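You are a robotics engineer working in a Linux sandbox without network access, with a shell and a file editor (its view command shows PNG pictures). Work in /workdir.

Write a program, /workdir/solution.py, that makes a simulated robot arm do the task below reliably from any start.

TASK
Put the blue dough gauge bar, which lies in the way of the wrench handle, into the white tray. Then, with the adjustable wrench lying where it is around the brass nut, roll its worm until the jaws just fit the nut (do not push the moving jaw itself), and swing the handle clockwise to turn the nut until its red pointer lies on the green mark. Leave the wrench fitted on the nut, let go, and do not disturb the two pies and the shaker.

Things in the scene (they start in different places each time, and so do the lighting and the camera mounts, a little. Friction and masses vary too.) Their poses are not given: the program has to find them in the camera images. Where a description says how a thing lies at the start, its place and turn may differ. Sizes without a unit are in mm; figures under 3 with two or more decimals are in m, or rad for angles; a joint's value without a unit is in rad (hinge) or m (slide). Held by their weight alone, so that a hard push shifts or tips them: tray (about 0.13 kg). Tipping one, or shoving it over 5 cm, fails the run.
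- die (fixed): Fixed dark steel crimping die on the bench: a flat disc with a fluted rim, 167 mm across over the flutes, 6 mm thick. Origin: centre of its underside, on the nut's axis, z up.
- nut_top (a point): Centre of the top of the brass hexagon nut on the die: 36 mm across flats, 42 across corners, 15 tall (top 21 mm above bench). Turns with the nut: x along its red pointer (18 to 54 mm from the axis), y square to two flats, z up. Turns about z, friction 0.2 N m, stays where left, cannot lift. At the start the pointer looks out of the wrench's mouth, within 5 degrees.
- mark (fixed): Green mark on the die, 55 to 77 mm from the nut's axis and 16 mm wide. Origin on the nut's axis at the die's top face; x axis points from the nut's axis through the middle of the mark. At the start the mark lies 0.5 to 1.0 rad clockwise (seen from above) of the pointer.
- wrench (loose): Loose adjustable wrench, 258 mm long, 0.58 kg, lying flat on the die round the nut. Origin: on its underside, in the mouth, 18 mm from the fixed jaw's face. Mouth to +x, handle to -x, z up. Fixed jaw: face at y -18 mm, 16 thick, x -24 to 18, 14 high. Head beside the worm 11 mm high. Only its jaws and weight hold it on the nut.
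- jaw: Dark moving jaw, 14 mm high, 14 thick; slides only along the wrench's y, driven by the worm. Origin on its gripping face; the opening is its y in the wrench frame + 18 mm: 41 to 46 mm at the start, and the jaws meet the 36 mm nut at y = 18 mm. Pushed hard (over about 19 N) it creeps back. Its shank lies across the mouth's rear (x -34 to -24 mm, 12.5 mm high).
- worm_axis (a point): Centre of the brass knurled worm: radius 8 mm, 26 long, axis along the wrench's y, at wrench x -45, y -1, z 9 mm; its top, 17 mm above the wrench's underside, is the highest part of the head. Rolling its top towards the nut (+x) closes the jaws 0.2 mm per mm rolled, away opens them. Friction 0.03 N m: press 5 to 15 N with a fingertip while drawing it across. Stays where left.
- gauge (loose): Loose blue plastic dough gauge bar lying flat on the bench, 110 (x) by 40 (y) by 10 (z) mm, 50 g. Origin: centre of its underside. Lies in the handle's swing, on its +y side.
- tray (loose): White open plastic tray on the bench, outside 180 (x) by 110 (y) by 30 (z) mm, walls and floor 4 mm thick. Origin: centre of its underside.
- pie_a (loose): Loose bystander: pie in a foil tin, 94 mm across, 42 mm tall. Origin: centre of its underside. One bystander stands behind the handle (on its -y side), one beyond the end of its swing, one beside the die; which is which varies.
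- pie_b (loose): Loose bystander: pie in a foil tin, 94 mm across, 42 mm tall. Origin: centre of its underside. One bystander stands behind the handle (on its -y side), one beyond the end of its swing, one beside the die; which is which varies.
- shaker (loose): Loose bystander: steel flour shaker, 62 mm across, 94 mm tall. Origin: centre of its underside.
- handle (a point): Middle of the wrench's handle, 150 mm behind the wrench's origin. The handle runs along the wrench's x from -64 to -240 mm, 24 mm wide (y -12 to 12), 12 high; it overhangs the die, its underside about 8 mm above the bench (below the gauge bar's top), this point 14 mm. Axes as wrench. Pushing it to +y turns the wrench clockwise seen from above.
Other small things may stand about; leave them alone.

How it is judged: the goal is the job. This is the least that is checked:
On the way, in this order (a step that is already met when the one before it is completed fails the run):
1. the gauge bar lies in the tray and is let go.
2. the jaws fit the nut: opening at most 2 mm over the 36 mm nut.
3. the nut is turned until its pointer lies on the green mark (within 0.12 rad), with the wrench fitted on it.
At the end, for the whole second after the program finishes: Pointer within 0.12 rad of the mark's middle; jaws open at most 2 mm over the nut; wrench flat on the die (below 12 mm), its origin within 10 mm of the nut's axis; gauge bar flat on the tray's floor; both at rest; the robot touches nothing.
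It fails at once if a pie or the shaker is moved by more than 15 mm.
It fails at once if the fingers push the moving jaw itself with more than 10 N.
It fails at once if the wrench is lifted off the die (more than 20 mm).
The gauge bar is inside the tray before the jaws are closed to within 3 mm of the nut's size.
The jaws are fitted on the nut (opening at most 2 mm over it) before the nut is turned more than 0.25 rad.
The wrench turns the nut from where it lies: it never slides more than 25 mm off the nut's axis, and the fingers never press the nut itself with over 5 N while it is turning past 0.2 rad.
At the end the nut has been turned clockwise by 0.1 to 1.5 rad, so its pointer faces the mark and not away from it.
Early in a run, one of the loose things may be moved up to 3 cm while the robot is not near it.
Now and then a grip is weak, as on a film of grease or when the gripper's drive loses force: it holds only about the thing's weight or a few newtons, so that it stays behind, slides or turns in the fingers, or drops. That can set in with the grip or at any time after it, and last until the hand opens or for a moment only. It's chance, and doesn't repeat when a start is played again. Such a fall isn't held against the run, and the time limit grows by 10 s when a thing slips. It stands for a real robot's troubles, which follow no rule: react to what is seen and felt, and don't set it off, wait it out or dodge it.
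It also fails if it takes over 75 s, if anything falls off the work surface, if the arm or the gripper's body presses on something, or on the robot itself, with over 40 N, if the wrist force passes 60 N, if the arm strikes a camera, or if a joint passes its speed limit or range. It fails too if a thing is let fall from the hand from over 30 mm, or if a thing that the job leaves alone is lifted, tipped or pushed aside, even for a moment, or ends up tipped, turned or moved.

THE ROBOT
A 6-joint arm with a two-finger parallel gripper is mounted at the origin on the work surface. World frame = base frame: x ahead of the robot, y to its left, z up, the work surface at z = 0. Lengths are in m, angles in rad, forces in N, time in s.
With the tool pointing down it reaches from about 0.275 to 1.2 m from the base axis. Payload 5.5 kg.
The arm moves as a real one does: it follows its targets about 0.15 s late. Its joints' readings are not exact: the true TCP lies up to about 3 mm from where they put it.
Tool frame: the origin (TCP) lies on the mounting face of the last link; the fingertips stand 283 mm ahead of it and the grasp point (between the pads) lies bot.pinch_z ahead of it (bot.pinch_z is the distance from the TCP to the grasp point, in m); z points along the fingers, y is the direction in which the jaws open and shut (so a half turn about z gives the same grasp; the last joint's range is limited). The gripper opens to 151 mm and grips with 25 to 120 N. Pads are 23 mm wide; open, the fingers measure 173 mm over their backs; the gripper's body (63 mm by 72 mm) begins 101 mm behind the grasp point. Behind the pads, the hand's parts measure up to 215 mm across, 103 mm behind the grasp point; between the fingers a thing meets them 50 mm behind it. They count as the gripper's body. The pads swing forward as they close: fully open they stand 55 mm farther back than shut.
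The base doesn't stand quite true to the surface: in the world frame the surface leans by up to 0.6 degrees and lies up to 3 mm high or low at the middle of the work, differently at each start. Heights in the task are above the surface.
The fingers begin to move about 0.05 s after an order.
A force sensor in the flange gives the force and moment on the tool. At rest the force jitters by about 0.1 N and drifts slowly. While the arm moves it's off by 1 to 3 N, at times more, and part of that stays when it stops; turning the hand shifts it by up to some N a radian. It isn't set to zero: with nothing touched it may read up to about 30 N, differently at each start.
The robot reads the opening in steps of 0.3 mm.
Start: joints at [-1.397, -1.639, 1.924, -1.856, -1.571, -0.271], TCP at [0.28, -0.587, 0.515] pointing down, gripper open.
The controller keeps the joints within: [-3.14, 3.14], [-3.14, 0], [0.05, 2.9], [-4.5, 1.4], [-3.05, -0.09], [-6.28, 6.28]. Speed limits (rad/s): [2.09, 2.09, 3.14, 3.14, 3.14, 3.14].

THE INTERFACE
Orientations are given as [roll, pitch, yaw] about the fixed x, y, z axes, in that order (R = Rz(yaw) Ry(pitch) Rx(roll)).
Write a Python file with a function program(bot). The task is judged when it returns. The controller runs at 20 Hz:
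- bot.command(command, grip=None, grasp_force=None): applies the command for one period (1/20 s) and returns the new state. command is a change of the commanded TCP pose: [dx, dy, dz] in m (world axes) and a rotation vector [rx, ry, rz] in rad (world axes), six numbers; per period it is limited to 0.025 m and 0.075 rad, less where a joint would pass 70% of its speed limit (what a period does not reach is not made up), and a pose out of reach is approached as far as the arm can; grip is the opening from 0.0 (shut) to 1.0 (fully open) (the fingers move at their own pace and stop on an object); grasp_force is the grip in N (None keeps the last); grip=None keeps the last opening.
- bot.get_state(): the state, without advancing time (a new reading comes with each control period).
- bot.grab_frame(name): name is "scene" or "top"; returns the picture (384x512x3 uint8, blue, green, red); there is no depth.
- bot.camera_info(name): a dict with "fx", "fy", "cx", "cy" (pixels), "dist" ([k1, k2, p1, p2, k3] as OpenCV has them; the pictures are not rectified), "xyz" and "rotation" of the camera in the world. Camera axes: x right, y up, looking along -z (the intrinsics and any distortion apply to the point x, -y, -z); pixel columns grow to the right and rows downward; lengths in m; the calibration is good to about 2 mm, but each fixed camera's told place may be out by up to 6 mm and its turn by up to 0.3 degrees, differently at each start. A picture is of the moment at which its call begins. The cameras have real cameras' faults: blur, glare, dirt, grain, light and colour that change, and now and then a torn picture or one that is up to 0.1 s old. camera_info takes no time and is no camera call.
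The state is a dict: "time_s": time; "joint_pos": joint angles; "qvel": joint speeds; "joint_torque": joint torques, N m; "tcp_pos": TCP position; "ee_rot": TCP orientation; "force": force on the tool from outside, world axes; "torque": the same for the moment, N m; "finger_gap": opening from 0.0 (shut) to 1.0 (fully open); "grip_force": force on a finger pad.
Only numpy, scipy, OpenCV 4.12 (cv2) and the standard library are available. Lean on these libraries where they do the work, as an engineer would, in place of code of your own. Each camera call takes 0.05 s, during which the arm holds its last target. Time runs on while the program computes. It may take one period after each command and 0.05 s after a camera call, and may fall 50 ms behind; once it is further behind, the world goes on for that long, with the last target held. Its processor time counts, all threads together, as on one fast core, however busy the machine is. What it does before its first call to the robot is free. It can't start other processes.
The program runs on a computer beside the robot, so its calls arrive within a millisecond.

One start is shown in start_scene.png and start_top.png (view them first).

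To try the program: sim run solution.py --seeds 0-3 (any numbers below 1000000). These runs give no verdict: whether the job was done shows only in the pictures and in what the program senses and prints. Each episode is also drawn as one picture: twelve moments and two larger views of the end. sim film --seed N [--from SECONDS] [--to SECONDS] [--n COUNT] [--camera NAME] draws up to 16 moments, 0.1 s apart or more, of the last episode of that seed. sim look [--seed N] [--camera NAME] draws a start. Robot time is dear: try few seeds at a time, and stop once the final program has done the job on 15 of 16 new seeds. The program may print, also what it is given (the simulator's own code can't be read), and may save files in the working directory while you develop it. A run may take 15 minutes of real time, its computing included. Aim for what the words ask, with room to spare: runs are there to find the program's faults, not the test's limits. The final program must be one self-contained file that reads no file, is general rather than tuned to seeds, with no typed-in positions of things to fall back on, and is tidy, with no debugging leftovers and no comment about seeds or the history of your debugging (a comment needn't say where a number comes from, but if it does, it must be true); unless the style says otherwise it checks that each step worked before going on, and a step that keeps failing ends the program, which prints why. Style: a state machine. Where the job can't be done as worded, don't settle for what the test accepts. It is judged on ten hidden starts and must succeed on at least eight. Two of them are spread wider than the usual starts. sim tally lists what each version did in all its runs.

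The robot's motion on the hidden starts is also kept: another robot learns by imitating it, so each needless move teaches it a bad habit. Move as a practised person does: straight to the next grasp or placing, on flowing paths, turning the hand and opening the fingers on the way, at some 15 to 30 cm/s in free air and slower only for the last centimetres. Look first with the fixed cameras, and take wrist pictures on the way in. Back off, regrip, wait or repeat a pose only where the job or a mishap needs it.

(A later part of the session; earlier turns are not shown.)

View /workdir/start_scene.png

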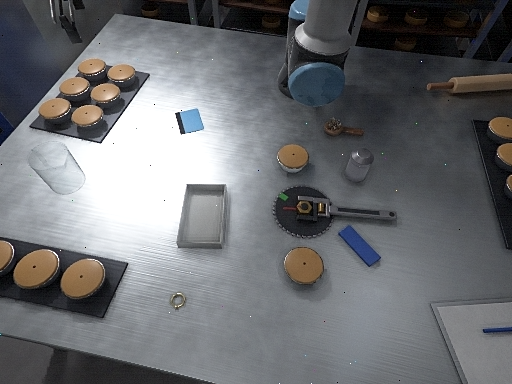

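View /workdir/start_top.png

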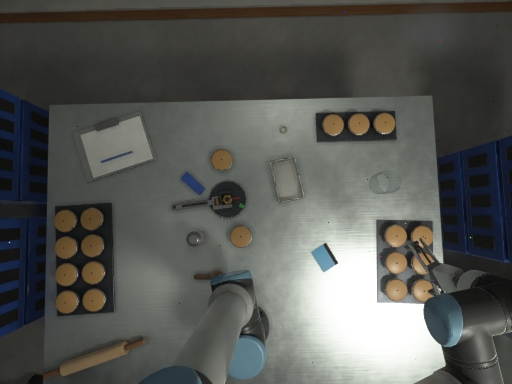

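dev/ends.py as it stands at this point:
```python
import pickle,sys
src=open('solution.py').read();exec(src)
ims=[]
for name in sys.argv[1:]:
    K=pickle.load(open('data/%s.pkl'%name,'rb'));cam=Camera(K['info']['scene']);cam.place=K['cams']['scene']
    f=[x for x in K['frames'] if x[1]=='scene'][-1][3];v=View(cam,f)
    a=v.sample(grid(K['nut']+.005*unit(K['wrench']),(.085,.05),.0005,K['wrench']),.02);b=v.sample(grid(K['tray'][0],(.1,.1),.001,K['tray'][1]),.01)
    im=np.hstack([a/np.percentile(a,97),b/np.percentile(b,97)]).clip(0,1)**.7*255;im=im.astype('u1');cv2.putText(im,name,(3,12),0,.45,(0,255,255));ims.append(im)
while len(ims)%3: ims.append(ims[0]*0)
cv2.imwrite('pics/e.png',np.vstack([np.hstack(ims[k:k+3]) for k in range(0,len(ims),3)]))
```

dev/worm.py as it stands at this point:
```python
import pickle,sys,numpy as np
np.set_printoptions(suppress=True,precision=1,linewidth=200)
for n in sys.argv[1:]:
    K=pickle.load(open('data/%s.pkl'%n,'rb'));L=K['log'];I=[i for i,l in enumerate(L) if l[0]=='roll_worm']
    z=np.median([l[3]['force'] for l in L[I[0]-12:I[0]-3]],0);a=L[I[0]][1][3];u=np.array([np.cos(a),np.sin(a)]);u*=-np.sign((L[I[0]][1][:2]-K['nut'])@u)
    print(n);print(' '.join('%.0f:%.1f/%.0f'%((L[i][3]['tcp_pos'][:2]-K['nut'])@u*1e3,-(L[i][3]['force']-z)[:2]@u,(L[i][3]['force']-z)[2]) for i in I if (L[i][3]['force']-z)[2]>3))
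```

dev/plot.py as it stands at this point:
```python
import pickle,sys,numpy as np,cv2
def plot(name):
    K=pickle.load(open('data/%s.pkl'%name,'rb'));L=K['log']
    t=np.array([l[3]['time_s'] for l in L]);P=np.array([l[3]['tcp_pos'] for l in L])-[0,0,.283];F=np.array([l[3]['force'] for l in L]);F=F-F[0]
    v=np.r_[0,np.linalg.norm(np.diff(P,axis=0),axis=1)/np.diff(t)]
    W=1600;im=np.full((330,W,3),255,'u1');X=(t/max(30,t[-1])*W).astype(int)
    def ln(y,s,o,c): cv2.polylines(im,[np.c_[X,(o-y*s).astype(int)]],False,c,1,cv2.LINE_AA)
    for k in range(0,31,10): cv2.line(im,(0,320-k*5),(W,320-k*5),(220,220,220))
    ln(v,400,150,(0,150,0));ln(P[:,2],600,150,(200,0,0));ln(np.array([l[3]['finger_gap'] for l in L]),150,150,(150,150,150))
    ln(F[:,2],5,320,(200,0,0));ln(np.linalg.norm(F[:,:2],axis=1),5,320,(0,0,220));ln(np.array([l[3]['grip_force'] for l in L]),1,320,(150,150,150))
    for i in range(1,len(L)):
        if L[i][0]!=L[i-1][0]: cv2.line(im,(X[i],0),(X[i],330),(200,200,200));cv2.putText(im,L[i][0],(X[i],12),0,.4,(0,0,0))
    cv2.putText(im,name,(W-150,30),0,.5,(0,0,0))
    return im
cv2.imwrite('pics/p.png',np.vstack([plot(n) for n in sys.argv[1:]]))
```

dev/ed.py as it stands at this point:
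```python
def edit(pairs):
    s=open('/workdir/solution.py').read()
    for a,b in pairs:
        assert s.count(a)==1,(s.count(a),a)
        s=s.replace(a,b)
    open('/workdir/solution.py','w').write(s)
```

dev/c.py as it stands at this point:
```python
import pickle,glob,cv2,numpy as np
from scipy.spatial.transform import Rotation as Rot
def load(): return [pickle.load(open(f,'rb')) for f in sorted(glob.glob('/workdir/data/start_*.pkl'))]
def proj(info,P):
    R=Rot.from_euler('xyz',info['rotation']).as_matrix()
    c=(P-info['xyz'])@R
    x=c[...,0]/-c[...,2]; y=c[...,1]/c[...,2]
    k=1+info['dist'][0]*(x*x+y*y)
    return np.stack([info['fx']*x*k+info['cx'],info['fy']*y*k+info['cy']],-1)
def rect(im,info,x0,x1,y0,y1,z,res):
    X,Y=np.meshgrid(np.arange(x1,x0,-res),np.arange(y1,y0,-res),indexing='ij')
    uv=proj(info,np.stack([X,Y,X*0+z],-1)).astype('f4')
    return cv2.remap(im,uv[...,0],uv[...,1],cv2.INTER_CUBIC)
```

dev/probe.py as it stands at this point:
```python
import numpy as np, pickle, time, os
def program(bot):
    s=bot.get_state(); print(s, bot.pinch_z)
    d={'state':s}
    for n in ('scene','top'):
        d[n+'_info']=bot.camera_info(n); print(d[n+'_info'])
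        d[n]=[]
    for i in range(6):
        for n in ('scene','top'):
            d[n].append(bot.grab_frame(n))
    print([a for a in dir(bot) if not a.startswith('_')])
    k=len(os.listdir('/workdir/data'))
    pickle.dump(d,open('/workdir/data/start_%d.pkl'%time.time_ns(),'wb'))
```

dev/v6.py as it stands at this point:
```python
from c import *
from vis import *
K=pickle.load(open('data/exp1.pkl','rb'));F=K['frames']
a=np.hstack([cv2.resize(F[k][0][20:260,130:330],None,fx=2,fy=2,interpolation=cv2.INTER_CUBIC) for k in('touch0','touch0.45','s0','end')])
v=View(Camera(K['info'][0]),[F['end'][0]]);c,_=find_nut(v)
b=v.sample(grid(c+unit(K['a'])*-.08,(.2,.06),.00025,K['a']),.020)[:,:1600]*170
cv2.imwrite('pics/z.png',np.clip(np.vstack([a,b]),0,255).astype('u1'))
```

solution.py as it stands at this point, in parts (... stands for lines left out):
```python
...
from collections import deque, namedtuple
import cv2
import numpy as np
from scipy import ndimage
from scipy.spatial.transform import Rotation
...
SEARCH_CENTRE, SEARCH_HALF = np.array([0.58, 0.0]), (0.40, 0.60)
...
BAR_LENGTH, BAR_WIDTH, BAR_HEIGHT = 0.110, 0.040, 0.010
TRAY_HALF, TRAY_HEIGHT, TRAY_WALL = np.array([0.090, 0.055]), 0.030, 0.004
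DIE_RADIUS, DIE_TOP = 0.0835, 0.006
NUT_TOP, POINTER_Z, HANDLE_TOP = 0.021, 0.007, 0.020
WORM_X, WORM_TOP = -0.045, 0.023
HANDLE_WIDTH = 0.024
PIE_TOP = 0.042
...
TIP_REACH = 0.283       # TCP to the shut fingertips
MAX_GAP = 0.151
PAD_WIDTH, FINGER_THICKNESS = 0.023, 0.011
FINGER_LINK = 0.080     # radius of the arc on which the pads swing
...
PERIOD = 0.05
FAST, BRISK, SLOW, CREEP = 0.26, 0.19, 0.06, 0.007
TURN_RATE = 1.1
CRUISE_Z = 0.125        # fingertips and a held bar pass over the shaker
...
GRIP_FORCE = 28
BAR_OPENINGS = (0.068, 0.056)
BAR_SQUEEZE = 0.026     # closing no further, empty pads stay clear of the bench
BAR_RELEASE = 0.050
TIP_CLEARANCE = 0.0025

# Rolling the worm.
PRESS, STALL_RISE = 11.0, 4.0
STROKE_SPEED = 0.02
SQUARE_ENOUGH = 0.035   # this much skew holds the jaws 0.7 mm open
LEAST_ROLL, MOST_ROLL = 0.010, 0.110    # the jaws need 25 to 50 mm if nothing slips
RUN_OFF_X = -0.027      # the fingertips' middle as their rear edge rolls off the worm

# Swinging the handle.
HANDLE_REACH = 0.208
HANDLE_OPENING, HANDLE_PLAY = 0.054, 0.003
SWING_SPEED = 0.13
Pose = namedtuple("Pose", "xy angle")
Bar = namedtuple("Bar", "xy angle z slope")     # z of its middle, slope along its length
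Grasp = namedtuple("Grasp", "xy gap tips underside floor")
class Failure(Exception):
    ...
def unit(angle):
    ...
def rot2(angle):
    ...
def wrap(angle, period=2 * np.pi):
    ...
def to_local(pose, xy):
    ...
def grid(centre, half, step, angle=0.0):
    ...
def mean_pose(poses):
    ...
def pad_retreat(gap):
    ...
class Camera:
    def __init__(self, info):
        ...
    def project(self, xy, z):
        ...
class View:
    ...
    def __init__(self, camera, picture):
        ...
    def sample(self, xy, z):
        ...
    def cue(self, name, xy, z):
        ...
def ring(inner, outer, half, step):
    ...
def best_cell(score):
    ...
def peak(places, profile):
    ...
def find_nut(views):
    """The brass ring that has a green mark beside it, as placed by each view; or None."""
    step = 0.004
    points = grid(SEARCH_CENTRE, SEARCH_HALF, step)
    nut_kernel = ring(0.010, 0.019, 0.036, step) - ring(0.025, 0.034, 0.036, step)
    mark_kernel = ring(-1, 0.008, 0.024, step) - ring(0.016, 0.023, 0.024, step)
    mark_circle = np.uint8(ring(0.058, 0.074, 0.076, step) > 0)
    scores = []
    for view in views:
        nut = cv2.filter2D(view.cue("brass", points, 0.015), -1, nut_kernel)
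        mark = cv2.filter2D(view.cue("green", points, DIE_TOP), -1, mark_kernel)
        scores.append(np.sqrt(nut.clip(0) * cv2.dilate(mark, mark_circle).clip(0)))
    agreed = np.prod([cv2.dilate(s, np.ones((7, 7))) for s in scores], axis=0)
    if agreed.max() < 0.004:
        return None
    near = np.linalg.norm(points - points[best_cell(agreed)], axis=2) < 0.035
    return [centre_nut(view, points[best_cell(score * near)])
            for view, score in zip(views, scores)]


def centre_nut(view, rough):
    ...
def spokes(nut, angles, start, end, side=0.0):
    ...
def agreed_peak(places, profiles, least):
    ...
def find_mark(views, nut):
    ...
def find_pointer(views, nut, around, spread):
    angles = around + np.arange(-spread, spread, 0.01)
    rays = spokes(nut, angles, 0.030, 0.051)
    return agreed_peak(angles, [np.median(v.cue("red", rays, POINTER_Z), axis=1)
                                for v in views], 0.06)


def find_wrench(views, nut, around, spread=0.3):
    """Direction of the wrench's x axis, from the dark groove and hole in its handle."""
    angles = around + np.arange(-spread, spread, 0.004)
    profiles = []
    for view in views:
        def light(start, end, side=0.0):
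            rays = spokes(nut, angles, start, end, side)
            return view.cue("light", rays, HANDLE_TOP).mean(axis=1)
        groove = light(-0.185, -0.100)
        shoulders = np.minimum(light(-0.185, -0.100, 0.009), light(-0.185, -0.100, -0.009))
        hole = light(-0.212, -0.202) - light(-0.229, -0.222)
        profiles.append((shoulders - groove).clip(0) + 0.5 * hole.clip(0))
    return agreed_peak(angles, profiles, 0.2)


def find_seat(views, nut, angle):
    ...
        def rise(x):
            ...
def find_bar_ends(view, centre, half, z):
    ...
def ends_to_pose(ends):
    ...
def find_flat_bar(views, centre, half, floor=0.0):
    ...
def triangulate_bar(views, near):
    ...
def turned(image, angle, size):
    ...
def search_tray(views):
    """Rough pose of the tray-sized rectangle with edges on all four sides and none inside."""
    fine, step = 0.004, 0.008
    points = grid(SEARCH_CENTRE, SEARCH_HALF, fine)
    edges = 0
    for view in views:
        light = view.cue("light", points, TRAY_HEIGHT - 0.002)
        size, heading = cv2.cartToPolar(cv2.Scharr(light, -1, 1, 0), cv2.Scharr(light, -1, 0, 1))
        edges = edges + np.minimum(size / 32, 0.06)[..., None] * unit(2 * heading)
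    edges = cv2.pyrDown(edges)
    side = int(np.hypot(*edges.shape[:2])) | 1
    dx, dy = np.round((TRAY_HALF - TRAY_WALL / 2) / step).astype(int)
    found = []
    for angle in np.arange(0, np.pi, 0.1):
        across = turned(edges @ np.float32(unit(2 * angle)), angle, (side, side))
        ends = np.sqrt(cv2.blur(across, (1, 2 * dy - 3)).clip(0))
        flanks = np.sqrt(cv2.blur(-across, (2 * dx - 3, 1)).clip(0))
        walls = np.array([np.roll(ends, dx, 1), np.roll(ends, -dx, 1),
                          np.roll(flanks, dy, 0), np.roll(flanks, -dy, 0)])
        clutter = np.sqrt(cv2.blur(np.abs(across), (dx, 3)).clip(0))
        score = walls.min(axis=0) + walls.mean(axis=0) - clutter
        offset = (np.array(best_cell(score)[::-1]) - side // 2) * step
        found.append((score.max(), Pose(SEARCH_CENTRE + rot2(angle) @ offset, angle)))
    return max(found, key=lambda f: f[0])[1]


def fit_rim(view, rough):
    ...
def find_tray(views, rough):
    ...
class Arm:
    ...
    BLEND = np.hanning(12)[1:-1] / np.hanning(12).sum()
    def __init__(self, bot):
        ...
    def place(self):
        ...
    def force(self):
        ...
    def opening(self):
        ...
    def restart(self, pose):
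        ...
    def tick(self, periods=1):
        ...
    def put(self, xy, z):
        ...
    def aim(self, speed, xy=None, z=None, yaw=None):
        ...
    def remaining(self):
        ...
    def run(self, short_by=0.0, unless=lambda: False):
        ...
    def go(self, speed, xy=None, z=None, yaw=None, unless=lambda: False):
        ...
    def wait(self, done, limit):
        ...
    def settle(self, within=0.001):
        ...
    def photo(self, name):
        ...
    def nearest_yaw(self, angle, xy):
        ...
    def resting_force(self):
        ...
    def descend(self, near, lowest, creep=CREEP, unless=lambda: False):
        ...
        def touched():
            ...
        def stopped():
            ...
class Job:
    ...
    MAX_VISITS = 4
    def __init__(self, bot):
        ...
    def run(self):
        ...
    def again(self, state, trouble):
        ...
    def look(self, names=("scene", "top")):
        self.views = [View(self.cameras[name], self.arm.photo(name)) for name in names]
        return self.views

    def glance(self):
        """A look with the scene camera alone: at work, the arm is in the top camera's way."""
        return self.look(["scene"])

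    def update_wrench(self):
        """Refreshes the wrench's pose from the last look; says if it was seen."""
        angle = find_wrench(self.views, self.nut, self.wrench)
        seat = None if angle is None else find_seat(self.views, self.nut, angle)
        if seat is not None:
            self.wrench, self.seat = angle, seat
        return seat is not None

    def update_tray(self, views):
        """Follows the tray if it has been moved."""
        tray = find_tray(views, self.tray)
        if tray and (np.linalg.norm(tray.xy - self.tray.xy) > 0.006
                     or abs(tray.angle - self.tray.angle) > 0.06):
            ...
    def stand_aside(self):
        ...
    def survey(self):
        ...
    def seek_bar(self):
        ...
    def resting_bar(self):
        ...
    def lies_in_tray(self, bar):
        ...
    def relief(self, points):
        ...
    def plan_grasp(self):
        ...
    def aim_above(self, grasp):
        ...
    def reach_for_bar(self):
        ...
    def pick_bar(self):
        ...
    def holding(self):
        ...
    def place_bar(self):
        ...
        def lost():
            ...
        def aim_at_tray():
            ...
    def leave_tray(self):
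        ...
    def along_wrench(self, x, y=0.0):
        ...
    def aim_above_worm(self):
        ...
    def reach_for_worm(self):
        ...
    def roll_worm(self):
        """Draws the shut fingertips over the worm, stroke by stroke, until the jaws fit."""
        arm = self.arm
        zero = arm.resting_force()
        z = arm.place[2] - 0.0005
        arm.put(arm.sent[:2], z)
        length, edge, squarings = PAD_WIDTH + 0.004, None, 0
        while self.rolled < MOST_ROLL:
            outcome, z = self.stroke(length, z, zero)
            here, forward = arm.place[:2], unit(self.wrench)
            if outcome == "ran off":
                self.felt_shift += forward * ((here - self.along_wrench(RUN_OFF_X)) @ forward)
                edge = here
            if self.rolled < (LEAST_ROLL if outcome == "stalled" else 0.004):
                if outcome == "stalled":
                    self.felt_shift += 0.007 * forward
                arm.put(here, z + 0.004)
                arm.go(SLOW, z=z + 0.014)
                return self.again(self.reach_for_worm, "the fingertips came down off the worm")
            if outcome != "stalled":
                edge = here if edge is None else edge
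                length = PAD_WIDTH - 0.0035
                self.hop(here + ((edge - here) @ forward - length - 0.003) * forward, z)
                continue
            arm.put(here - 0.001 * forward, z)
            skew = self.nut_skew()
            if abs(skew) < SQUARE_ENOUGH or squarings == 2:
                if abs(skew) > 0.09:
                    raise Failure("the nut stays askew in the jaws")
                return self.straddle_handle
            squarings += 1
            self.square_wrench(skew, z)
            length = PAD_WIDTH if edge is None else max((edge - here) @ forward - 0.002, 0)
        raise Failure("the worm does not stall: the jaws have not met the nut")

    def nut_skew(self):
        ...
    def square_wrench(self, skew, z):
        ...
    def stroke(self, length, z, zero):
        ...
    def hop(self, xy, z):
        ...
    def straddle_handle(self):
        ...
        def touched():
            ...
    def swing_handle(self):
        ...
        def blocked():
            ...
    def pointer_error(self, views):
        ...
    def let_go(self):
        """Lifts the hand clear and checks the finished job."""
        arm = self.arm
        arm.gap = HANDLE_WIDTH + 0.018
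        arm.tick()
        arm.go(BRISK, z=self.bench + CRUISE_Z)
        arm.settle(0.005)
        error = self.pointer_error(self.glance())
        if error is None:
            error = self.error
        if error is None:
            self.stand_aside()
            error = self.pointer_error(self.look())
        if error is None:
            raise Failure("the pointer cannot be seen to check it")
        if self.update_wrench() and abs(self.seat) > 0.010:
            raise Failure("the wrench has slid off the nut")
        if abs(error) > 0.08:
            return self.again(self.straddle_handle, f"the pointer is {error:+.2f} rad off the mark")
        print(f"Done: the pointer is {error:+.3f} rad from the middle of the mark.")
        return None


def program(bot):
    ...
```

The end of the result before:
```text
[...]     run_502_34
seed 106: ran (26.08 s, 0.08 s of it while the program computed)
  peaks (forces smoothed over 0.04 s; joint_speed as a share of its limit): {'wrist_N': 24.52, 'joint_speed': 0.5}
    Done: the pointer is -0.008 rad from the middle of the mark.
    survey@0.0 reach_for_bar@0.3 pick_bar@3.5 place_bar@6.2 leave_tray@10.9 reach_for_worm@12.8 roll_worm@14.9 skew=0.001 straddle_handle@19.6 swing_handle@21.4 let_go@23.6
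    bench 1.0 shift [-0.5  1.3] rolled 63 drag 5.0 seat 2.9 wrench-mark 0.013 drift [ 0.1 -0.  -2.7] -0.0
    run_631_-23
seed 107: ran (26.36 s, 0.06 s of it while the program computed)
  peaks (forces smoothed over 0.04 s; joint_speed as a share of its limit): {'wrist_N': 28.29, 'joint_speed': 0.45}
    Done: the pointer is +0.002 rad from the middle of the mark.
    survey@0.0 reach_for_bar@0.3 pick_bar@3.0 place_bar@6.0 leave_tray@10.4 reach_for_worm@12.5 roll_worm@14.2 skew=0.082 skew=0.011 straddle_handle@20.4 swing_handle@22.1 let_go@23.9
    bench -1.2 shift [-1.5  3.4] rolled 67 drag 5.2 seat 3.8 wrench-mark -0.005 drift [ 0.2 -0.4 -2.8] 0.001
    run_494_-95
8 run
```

```bash
cd /workdir; R="run_590_-52 run_640_-48 run_463_-89 run_497_36 run_486_-73 run_502_34 run_631_-23 run_494_-95"; python3 dev/ends.py $R; python3 dev/worm.py run_502_34 run_640_-48 run_494_-95; python3 dev/plot.py run_497_36 run_502_34 run_494_-95; cp $(ls -t pics/film_*_103.png | head -1) pics/f.png
```

View /workdir/pics/e.png

View /workdir/pics/f.png

View /workdir/pics/p.png

```text
run_502_34
-49:1.4/7 -49:1.5/8 -49:2.0/8 -48:2.4/7 -47:2.6/7 -47:2.7/7 -46:3.0/8 -45:4.9/9 -44:4.7/10 -43:4.6/10 -42:4.6/10 -41:4.6/10 -40:4.7/10 -39:4.7/10 -38:4.5/10 -37:5.0/10 -36:5.0/11 -35:4.7/11 -34:4.9/11 -33:4.6/11 -32:5.1/11 -31:4.7/11 -30:4.8/11 -29:4.4/12 -28:4.1/11 -27:4.8/10 -26:3.7/9 -25:3.8/7 -24:3.0/4 -46:-2.1/5 -47:-1.7/7 -47:-0.5/9 -46:2.4/11 -46:3.0/11 -45:4.3/11 -44:4.6/12 -43:5.1/12 -42:5.0/13 -41:4.9/13 -40:4.5/14 -39:4.8/13 -38:5.1/14 -37:5.2/13 -36:5.2/13 -35:4.6/13 -34:4.5/13 -33:4.7/13 -32:4.7/13 -31:4.8/12 -30:5.0/13 -29:4.7/12 -29:4.1/5 -46:-1.5/3 -47:-2.3/6 -47:-2.1/7 -47:0.4/10 -46:2.6/11 -46:4.0/11 -45:4.4/13 -44:6.0/14 -43:8.6/15 -42:10.7/16 -42:12.0/17 -42:8.8/16
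run_640_-48
-46:1.8/6 -46:2.3/8 -46:3.0/8 -45:3.2/8 -45:3.2/7 -44:3.2/7 -43:3.1/8 -42:4.5/10 -41:4.7/10 -40:4.6/10 -39:4.8/10 -38:5.1/11 -37:4.7/10 -36:4.9/11 -35:5.0/11 -34:5.2/10 -33:5.0/11 -32:5.1/11 -31:5.0/11 -30:4.5/10 -29:5.0/11 -28:4.5/9 -27:3.8/8 -26:3.7/6 -47:-1.6/5 -47:-1.6/6 -47:-0.5/8 -47:2.7/11 -46:3.1/11 -45:4.5/12 -44:4.6/12 -43:4.6/12 -43:5.0/12 -42:5.1/12 -41:5.5/13 -40:5.3/12 -39:5.2/12 -38:5.5/12 -37:5.2/12 -36:5.1/11 -35:4.8/11 -34:5.4/11 -33:5.2/11 -32:5.2/11 -31:5.2/11 -30:4.7/10 -29:4.0/4 -47:-1.4/5 -47:-1.3/7 -47:0.2/9 -47:3.2/12 -46:4.5/12 -45:4.5/12 -44:4.1/13 -43:4.2/14 -43:5.2/13 -42:4.8/13 -41:4.5/14 -40:4.8/13 -39:5.2/13 -38:5.0/13 -37:4.5/12 -36:4.9/12 -35:5.1/12 -34:4.7/12 -33:4.8/12 -32:5.0/12 -31:5.4/13 -30:9.7/14 -29:8.5/7 -47:-3.2/3 -47:-3.0/5 -47:-3.0/7 -47:-0.5/9 -47:3.9/12 -46:9.0/16 -46:12.2/19 -46:9.3/18
run_494_-95
-45:2.7/7 -45:2.8/9 -44:3.7/9 -44:3.7/8 -43:4.1/8 -42:4.7/9 -42:5.6/10 -41:5.3/10 -40:5.5/10 -39:5.4/11 -38:5.2/11 -37:5.4/11 -36:5.3/11 -35:5.4/11 -34:5.2/10 -33:4.6/8 -32:4.2/6 -31:4.1/4 -52:-2.0/4 -52:-2.1/5 -52:-1.7/7 -52:1.1/9 -52:4.0/13 -51:4.5/13 -50:4.7/13 -49:5.3/13 -49:4.7/13 -48:4.4/13 -47:5.0/13 -46:5.6/13 -45:5.1/13 -44:4.9/12 -43:6.0/12 -42:5.3/12 -41:5.5/12 -40:5.1/12 -39:5.5/12 -38:5.4/11 -37:5.1/11 -36:4.8/11 -35:4.3/10 -34:4.1/4 -52:-1.6/3 -52:-1.9/5 -52:-1.8/6 -52:1.1/9 -52:4.0/12 -51:4.4/13 -50:4.5/13 -50:4.4/13 -49:5.0/13 -48:5.1/13 -47:5.0/13 -46:5.4/13 -45:5.1/12 -44:5.1/12 -43:5.0/12 -42:4.9/13 -41:5.5/13 -40:5.9/13 -39:7.6/14 -38:10.5/16 -37:11.8/17 -37:9.5/16 -38:2.7/10 -38:1.7/8 -38:0.4/7 -38:0.3/6 -38:0.3/5 -38:-0.2/4 -38:0.2/5 -38:0.5/5 -38:1.8/7 -38:3.8/9 -37:5.0/10 -36:5.0/10 -35:5.2/11 -34:5.1/10 -34:4.0/4 -52:-2.4/5 -52:-2.3/6 -52:0.3/9 -51:4.0/14 -51:4.4/15 -50:5.3/16 -49:10.8/20 -49:15.9/25 -49:13.3/24
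```

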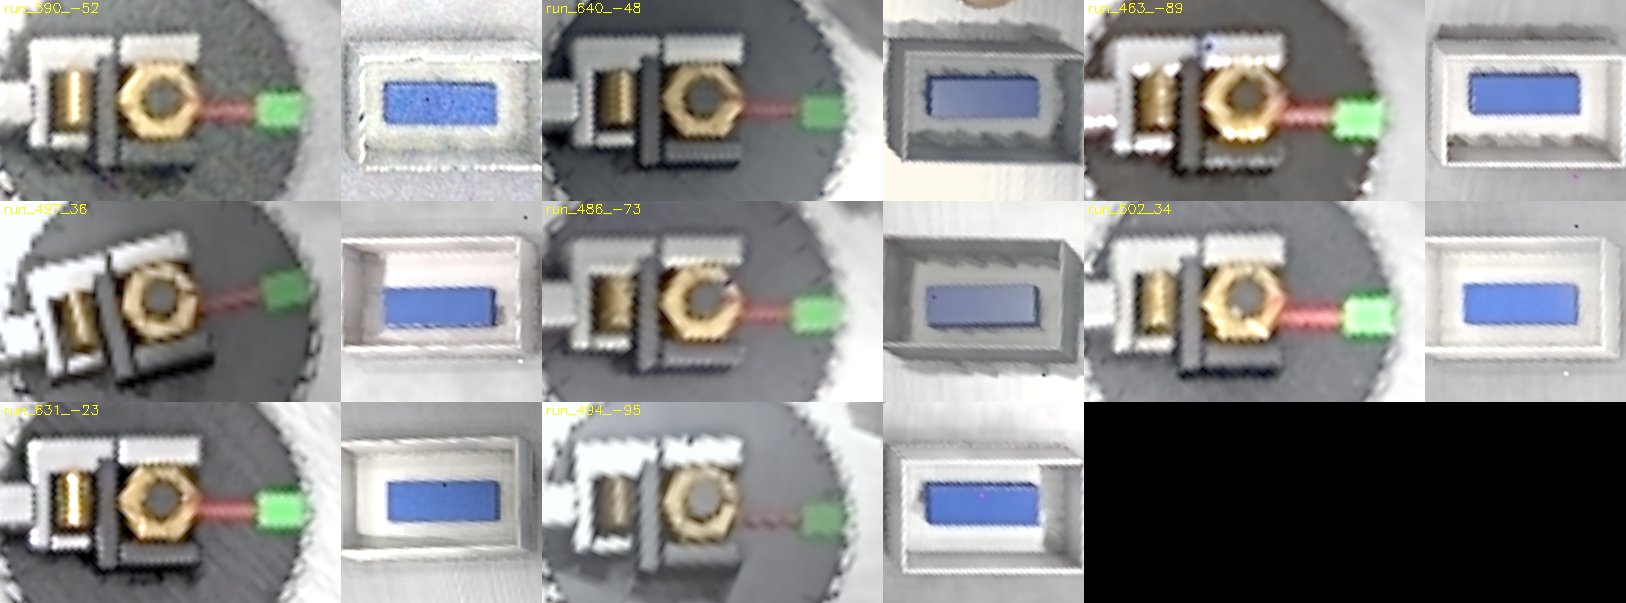

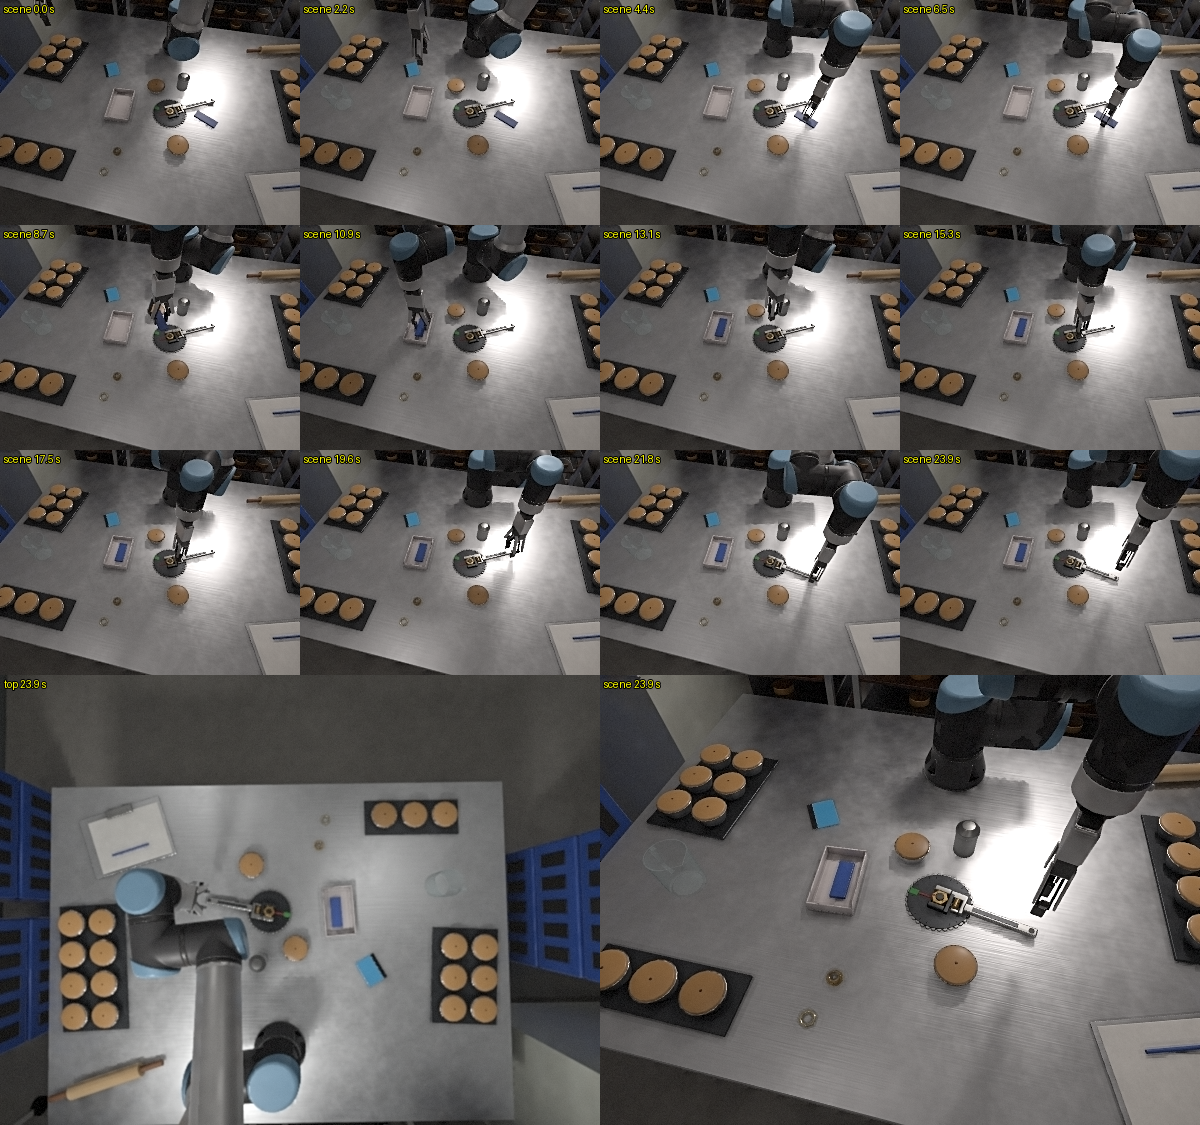

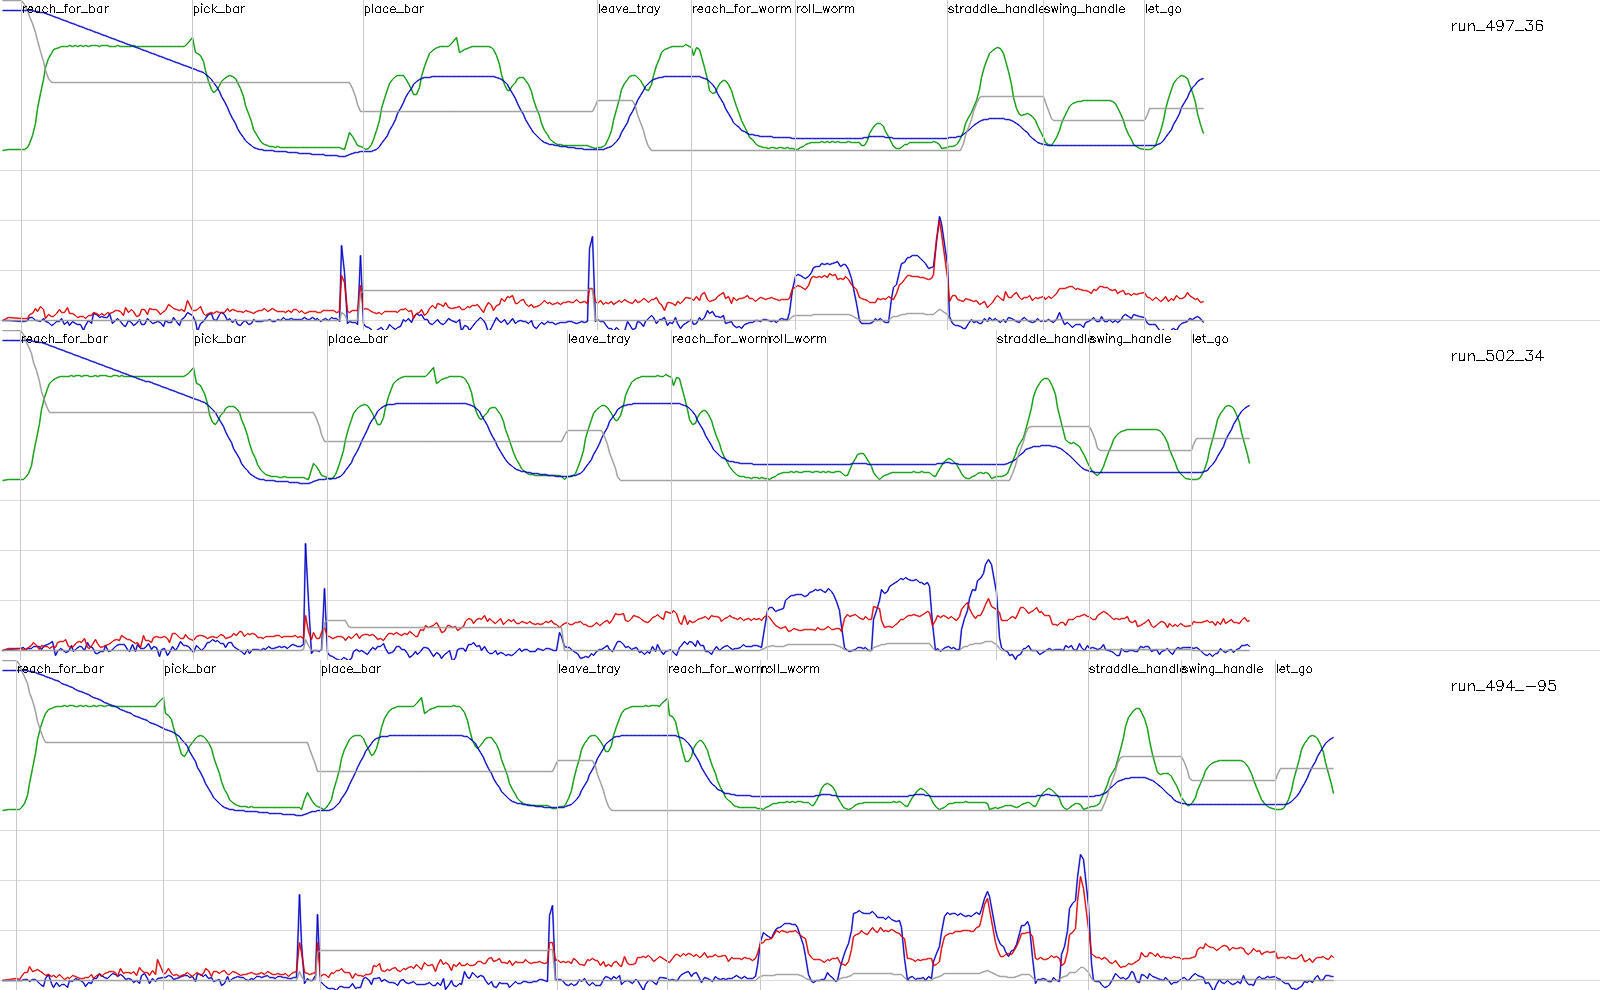

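```bash
cd /workdir/dev; python3 - <<'E'
from ed import edit
edit([
("def find_wrench(views, nut, around, spread=0.3):","def find_wrench(views, nut, around, spread):"),
('''    def update_wrench(self):
        """Refreshes the wrench's pose from the last look; says if it was seen."""
        angle = find_wrench(self.views, self.nut, self.wrench)
''','''    def update_wrench(self):
        """Refreshes the wrench's pose from the last look; says if it was seen.

        A glance searches only close by, since the dark fingers can pass for the groove.
        """
        spread = 0.3 if len(self.views) > 1 else 0.14
        angle = find_wrench(self.views, self.nut, self.wrench, spread)
'''),
("PAD_WIDTH + 0.004, None, 0","PAD_WIDTH + 0.008, None, 0"),
('''        if self.update_wrench() and abs(self.seat) > 0.010:
            raise Failure("the wrench has slid off the nut")
''','''        if self.update_wrench():
            if abs(self.seat) > 0.010:
                raise Failure("the wrench has slid off the nut")
            if abs(wrap(self.mark + error - self.wrench)) > MOST_SKEW:
                return self.again(self.reach_for_worm, "the jaws are slack on the nut")
'''),
("if abs(skew) > 0.09:","if abs(skew) > MOST_SKEW:"),
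("SQUARE_ENOUGH = 0.035   # this much skew holds the jaws 0.7 mm open\n","SQUARE_ENOUGH, MOST_SKEW = 0.035, 0.09  # a skew nut holds the jaws open 21 mm a radian\n"),
])
E
cd ..; cat > dev/probe.py <<'E'
import pickle, time
def program(bot):
    d={}
    for n in ('scene','top'):
        d[n+'_info']=bot.camera_info(n); d[n]=[bot.grab_frame(n)]
    pickle.dump(d,open('/workdir/data/start_%d.pkl'%time.time_ns(),'wb'))
E
sim run dev/probe.py --seeds 200-239 | tail -1
cat > dev/t2.py <<'E'
from c import load
import sys
src=open('solution.py').read().replace("    if agreed.max() < 0.004:","    global DBG; far=np.linalg.norm(points - points[best_cell(agreed)], axis=2)>.06; DBG=[s[~far].max() for s in scores]+[s[far].max() for s in scores]\n    if agreed.max() < 0.004:").replace("    return max(found, key=lambda f: f[0])[1]\n","    global TR; b=max(found, key=lambda f: f[0]); TR=[b[0],max([f[0] for f in found if np.linalg.norm(f[1].xy-b[1].xy)>.1]+[0])]\n    return b[1]\n")
exec(src)
np.set_printoptions(suppress=True,precision=2,linewidth=220)
D=load();ims=[]
for k,d in enumerate(D):
    V=[View(Camera(d[n+'_info']),d[n][0]) for n in('scene','top')]
    N=find_nut(V);nut=np.mean(N,0)
    for v,n in zip(V,N): v.camera.place[:2]+=nut-n
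    m=find_mark(V,nut);p=find_pointer(V,nut,m+.8,.9);w=find_wrench(V,nut,p,.3)
    f=lambda x:np.array([np.nan if y is None else y for y in x])
    b=[find_flat_bar([v],nut,(.3,.3)) for v in V];r=search_tray(V);tr=find_tray(V,r);fr=[fit_rim(v,r) for v in V]
    print(k,nut,(N[0]-N[1])*1e3,f(DBG),'m %.2f'%(p-m),'p',f([find_pointer([v],nut,m+.8,.9) for v in V])-w,'w',f([find_wrench([v],nut,p,.14) for v in V])-w,'s',f([find_seat([v],nut,w) for v in V])*1e3,'bar',(b[0].xy-b[1].xy)*1e3 if all(b) else b,'tr',f(TR),f([x[0] for x in fr]),(fr[0][1].xy-fr[1][1].xy)*1e3)
    im=V[0].sample(grid(tr.xy,(.1,.065),.0012,tr.angle),.03);im=im/im.mean()*128
    for x in(8,158):
        for y in(8,100): cv2.circle(im,(x,y),2,(0,255,0),-1)
    ims.append(im)
while len(ims)%9: ims.append(ims[0]*0)
cv2.imwrite('pics/z.png',np.clip(np.vstack([np.hstack(ims[k:k+9]) for k in range(0,len(ims),9)]),0,255).astype('u1'))
E
python3 dev/t2.py
```

View /workdir/pics/z.png

```text
40 run
0 [ 0.55 -0.02] [  8.  -10.4] [0.41 0.39 0.19 0.16] m 0.79 p [ 0.   -0.02] w [ 0.01 -0.01] s [0.9  0.38] bar [ 0.43 -2.24] tr [0.48 0.2 ] [0.13 0.08] [1.81 1.89]
1 [ 0.52 -0.02] [-14.4  -2.4] [0.41 0.21 0.21 0.2 ] m 0.68 p [-0.06 -0.04] w [ 0.   -0.01] s [0.22 0.68] bar [-1.04 -2.51] tr [0.52 0.18] [0.14 0.07] [ 3.95 -0.15]
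2 [ 0.59 -0.12] [1.6 4. ] [0.41 0.37 0.26 0.27] m 0.86 p [-0.04 -0.04] w [-0. -0.] s [1.01 0.61] bar [0.11 2.98] tr [0.53 0.19] [0.14 0.13] [1.74 4.19]
3 [0.49 0.1 ] [-2.4 -4. ] [0.42 0.34 0.26 0.24] m 0.97 p [0.04 0.01] w [ 0.01 -0.02] s [0.77 2.24] bar [0.37 3.23] tr [0.52 0.18] [0.15 0.14] [ 7.92 -1.13]
4 [ 0.58 -0.07] [-8.  -5.6] [0.28 0.33 0.14 0.24] m 0.86 p [-0.02 -0.05] w [ 0.01 -0.01] s [-0.99  1.4 ] bar [1.89 4.05] tr [0.47 0.2 ] [0.11 0.08] [ 1.12 -4.  ]
5 [0.53 0.06] [-6.4  4. ] [0.41 0.42 0.25 0.27] m 0.95 p [-0.01 -0.01] w [ 0.   -0.01] s [ 1.21 -0.18] bar [-2.36 -0.09] tr [0.48 0.19] [0.14 0.11] [2.25 5.86]
6 [0.57 0.07] [-8.8  5.6] [0.45 0.37 0.17 0.2 ] m 0.63 p [-0.03 -0.02] w [-0.  0.] s [-0.65  0.18] bar [ 0.9  -0.22] tr [0.54 0.18] [0.13 0.11] [ 2.19 -1.79]
7 [ 0.66 -0.06] [3.2 0.8] [0.39 0.4  0.19 0.28] m 0.81 p [0.01 0.01] w [ 0.01 -0.01] s [-0.26 -0.32] bar [0.2  1.39] tr [0.52 0.22] [0.13 0.07] [0. 0.]
8 [ 0.64 -0.02] [6.4 2.4] [0.4  0.44 0.18 0.26] m 0.84 p [0.04 0.04] w [ 0. -0.] s [0.86 0.21] bar [ 0.05 -0.6 ] tr [0.45 0.21] [0.11 0.1 ] [-0.19  0.09]
9 [ 0.5 -0.1] [-9.6  0. ] [0.4  0.36 0.18 0.19] m 0.67 p [0.09 0.07] w [ 0. -0.] s [0.84 1.12] bar [ 0.46 -1.52] tr [0.5  0.19] [0.15 0.1 ] [2.24 1.55]
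10 [ 0.56 -0.01] [0. 4.] [0.44 0.4  0.18 0.16] m 0.64 p [-0.02 -0.02] w [ 0.01 -0.01] s [1.37 1.47] bar [ 0.2  -1.78] tr [0.4 0.2] [0.11 0.03] [ 5.52 -0.05]
11 [ 0.46 -0.04] [ 5.6 -1.6] [0.34 0.22 0.19 0.16] m 0.87 p [-0.05 -0.07] w [-0.  0.] s [1.66 0.7 ] bar [ 0.26 -0.69] tr [0.5  0.19] [0.13 0.07] [-2.    0.05]
12 [ 0.6  -0.07] [ 0.8 -0.8] [0.34 0.37 0.18 0.15] m 0.72 p [-0.02 -0.03] w [ 0. -0.] s [1.1  1.84] bar [0.29 0.67] tr [0.47 0.23] [0.06 0.04] [ 2.35 18.15]
13 [0.5  0.14] [4.  2.4] [0.34 0.36 0.16 0.14] m 0.85 p [0.07 0.05] w [-0.  0.] s [-0.12  0.37] bar [1.68 1.13] tr [0.45 0.2 ] [0.11 0.05] [-2.01 -0.05]
14 [0.52 0.08] [  6.4 -11.2] [0.16 0.39 0.12 0.14] m 0.77 p [-0.03 -0.05] w [-0.01  0.01] s [1.12 0.9 ] bar [ 1.81 -0.38] tr [0.51 0.2 ] [0.07 0.09] [-3.47 15.58]
15 [0.56 0.02] [0. 0.] [0.41 0.43 0.17 0.17] m 0.65 p [-0.02  0.  ] w [ 0. -0.] s [3.18 2.06] bar [ 0.02 -1.93] tr [0.5  0.19] [0.13 0.05] [0.1 2.1]
16 [ 0.48 -0.05] [-1.6 -2.4] [0.41 0.35 0.25 0.27] m 0.92 p [-0.03  0.01] w [ 0. -0.] s [0.44 1.46] bar [0.49 0.84] tr [0.52 0.21] [0.12 0.11] [ 2.19 -1.79]
17 [0.59 0.12] [-6.4  3.2] [0.44 0.2  0.2  0.2 ] m 0.80 p [-0.03 -0.03] w [ 0.   -0.01] s [1.29 1.46] bar [-3.45 -3.22] tr [0.48 0.19] [0.15 0.06] [1.44 2.43]
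18 [ 0.63 -0.01] [0.  0.8] [0.35 0.33 0.2  0.15] m 0.63 p [-0.03 -0.04] w [-0.  0.] s [2.74 2.36] bar [ 1.03 -0.49] tr [0.45 0.19] [0.08 0.05] [0. 0.]
19 [0.53 0.04] [-0.8 -1.6] [0.37 0.33 0.16 0.13] m 0.85 p [-0.02 -0.04] w [-0.    0.01] s [0.09 0.22] bar [2.7  0.88] tr [0.5  0.18] [0.09 0.11] [ 0.4  -1.96]
20 [ 0.59 -0.1 ] [-5.6  6.4] [0.3  0.36 0.15 0.13] m 0.70 p [0.03 0.04] w [ 0. -0.] s [-1.11  0.4 ] bar [1.62 3.24] tr [0.51 0.2 ] [0.09 0.1 ] [ 1.85 -2.28]
21 [0.49 0.14] [-3.2 12.8] [0.38 0.41 0.26 0.27] m 0.77 p [-0.07 -0.08] w [ 0. -0.] s [0.76 0.97] bar [ 0.3  -0.57] tr [0.46 0.2 ] [0.07 0.09] [2.34 1.58]
22 [ 0.51 -0.03] [0.8 0. ] [0.28 0.38 0.17 0.15] m 0.61 p [0.04 0.02] w [ 0. -0.] s [-3.07  0.28] bar [-0.9   0.37] tr [0.46 0.19] [0.05 0.11] [-0.03 -3.61]
23 [ 0.67 -0.09] [4.  3.2] [0.46 0.29 0.16 0.15] m 0.78 p [0.02 0.02] w [ 0.01 -0.01] s [1.87 1.18] bar [-0.51  0.92] tr [0.46 0.18] [0.12 0.08] [ 0.06 -0.04]
24 [0.53 0.02] [-7.2  2.4] [0.38 0.4  0.18 0.17] m 0.72 p [-0.02 -0.01] w [-0.  0.] s [0.81 2.02] bar [0.09 2.98] tr [0.49 0.22] [0.13 0.11] [-1.97  0.33]
25 [ 0.65 -0.04] [ 7.2 -4.8] [0.43 0.25 0.15 0.14] m 0.93 p [0.   0.04] w [ 0. -0.] s [ 0.66 -2.45] bar [-0.06 -3.74] tr [0.49 0.18] [0.14 0.09] [-0.31  2.03]
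26 [ 0.57 -0.11] [4.8 3.2] [0.37 0.43 0.15 0.14] m 0.94 p [-0.06 -0.05] w [ 0. -0.] s [0.23 0.49] bar [-1.14 -1.25] tr [0.49 0.2 ] [0.13 0.05] [-0.45  1.95]
27 [ 0.64 -0.07] [4.8 5.6] [0.39 0.4  0.15 0.21] m 0.70 p [-0.04 -0.03] w [ 0. -0.] s [0.95 0.54] bar [0.46 0.61] tr [0.47 0.19] [0.12 0.11] [0.33 1.97]
28 [ 0.53 -0.06] [-3.2 -6.4] [0.4  0.43 0.17 0.16] m 0.81 p [-0. -0.] w [-0.  0.] s [-0.32 -0.53] bar [ -95.72 -160.84] tr [0.49 0.21] [0.14 0.08] [ 2.   -0.13]
29 [0.58 0.07] [0.8 0.8] [0.42 0.38 0.16 0.18] m 0.66 p [-0.06 -0.05] w [ 0. -0.] s [-0.96  0.09] bar [0.94 3.29] tr [0.49 0.2 ] [0.08 0.05] [-2.09 -0.22]
30 [ 0.53 -0.02] [-1.6  4.8] [0.32 0.3  0.15 0.21] m 0.89 p [-0.02 -0.03] w [ 0.   -0.01] s [-0.11  0.56] bar [0.36 2.72] tr [0.45 0.22] [0.13 0.08] [0.28 1.98]
31 [ 0.53 -0.04] [3.2 0. ] [0.32 0.35 0.16 0.16] m 0.88 p [-0.03 -0.02] w [ 0. -0.] s [0.74 1.38] bar [-0.06  0.27] tr [0.44 0.2 ] [0.11 0.08] [0. 0.]
32 [ 0.59 -0.11] [1.6 2.4] [0.46 0.43 0.21 0.19] m 0.57 p [-0.06 -0.06] w [-0.  0.] s [-1.47 -0.75] bar [ 0.56 -0.31] tr [0.5  0.19] [0.15 0.11] [-0.09  0.07]
33 [ 0.66 -0.09] [10.4 -6.4] [0.44 0.43 0.16 0.27] m 0.90 p [0.02 0.02] w [ 0. -0.] s [2.16 1.09] bar [ 0.25 -0.95] tr [0.48 0.2 ] [0.12 0.09] [ 1.99 -0.18]
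34 [ 0.47 -0.11] [ 1.6 -5.6] [0.22 0.35 0.17 0.22] m 0.72 p [-0.02 -0.04] w [-0.  0.] s [2.58 1.65] bar [ 1.4  -1.47] tr [0.44 0.24] [0.14 0.08] [-1.95  0.43]
35 [ 0.6  -0.06] [1.6 4.8] [0.43 0.29 0.18 0.17] m 0.72 p [-0.06  0.  ] w [ 0. -0.] s [0.27 0.98] bar [1.81 2.36] tr [0.52 0.17] [0.11 0.11] [0. 0.]
36 [ 0.58 -0.15] [2.4 0.8] [0.41 0.37 0.17 0.13] m 0.60 p [-0.01  0.  ] w [ 0. -0.] s [0.33 0.23] bar [-0.3  -0.28] tr [0.49 0.2 ] [0.11 0.1 ] [0. 0.]
37 [0.58 0.06] [ 2.4 -0.8] [0.41 0.32 0.16 0.14] m 0.62 p [ 0.   -0.01] w [ 0. -0.] s [-0.77 -1.4 ] bar [-0.64 -0.96] tr [0.54 0.18] [0.15 0.11] [1.9 2.1]
38 [ 0.57 -0.05] [-8.  4.] [0.38 0.38 0.23 0.26] m 0.92 p [-0.08 -0.06] w [ 0. -0.] s [-1.27 -0.1 ] bar [0.12 1.71] tr [0.52 0.2 ] [0.14 0.12] [-2.    0.08]
39 [0.55 0.07] [ 0.8 -1.6] [0.41 0.45 0.17 0.18] m 0.68 p [0.01 0.01] w [-0.  0.] s [4.34 2.07] bar [ 1.26 -1.37] tr [0.48 0.2 ] [0.12 0.08] [-0.35  1.97]
40 [0.45 0.08] [-2.4  0.8] [0.39 0.29 0.15 0.14] m 0.62 p [-0.02  0.  ] w [ 0.   -0.01] s [-0.2   0.45] bar [-0.62  1.48] tr [0.51 0.22] [0.15 0.05] [2.33 1.84]
41 [ 0.62 -0.02] [ 8.  -7.2] [0.45 0.38 0.16 0.15] m 0.82 p [-0.02 -0.01] w [ 0.01 -0.01] s [1.06 2.37] bar [-0.15 -0.32] tr [0.46 0.2 ] [0.1  0.03] [1.95 2.05]
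42 [ 0.65 -0.01] [ 0.8 -1.6] [0.46 0.42 0.17 0.15] m 0.62 p [-0.03 -0.03] w [-0.  0.] s [0.56 0.88] bar [0.15 0.58] tr [0.49 0.19] [0.15 0.09] [2.22 1.75]
43 [0.55 0.14] [-9.6 -1.6] [0.31 0.36 0.24 0.25] m 0.88 p [-0.01 -0.01] w [ 0. -0.] s [1.53 0.48] bar [ 0.22 -0.28] tr [0.48 0.2 ] [0.12 0.07] [2.05 1.95]
44 [0.5  0.03] [5.6 2.4] [0.42 0.39 0.18 0.2 ] m 0.81 p [-0.02 -0.02] w [-0.  0.] s [-0.11 -0.04] bar [0.37 0.83] tr [0.49 0.18] [0.14 0.1 ] [0. 0.]
45 [0.44 0.09] [ 0.8 -5.6] [0.34 0.41 0.14 0.16] m 0.83 p [-0.02 -0.02] w [ 0.   -0.01] s [-0.88  0.13] bar [-0.53  1.43] tr [0.55 0.19] [0.14 0.12] [ 3.95 -2.  ]
46 [0.48 0.03] [-5.6  8.8] [0.23 0.4  0.15 0.17] m 0.89 p [0.01 0.02] w [ 0.01 -0.01] s [-1.17  0.54] bar [-0.1   1.84] tr [0.44 0.2 ] [0.1  0.05] [3.99 0.3 ]
47 [ 0.6  -0.03] [-6.4 -6.4] [0.4  0.34 0.17 0.15] m 0.82 p [-0.05 -0.05] w [ 0. -0.] s [0.44 0.05] bar [-0.67  1.03] tr [0.51 0.19] [0.12 0.13] [1.62 2.32]
48 [ 0.52 -0.06] [5.6 1.6] [0.32 0.29 0.17 0.13] m 0.73 p [-0.02  0.02] w [ 0. -0.] s [1.77 2.09] bar [-1.24 -0.82] tr [0.49 0.17] [0.12 0.12] [2.42 1.46]
49 [ 0.55 -0.05] [ 7.2 -2.4] [0.43 0.25 0.19 0.19] m 0.82 p [-0.06 -0.07] w [ 0.   -0.01] s [-0.99  0.55] bar [-1.12  2.26] tr [0.49 0.18] [0.15 0.11] [ 3.97 -0.47]
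50 [ 0.52 -0.05] [-0.8 -9.6] [0.41 0.44 0.15 0.15] m 0.88 p [0.02 0.02] w [ 0. -0.] s [ 0.35 -0.06] bar [0.28 1.04] tr [0.53 0.2 ] [0.14 0.1 ] [3.99 0.71]
51 [ 0.62 -0.1 ] [-4.   3.2] [0.43 0.36 0.31 0.28] m 0.89 p [-0.03 -0.01] w [-0.  0.] s [ 1.   -0.25] bar [-0.27 -1.13] tr [0.49 0.2 ] [0.14 0.07] [-1.58  2.34]
```

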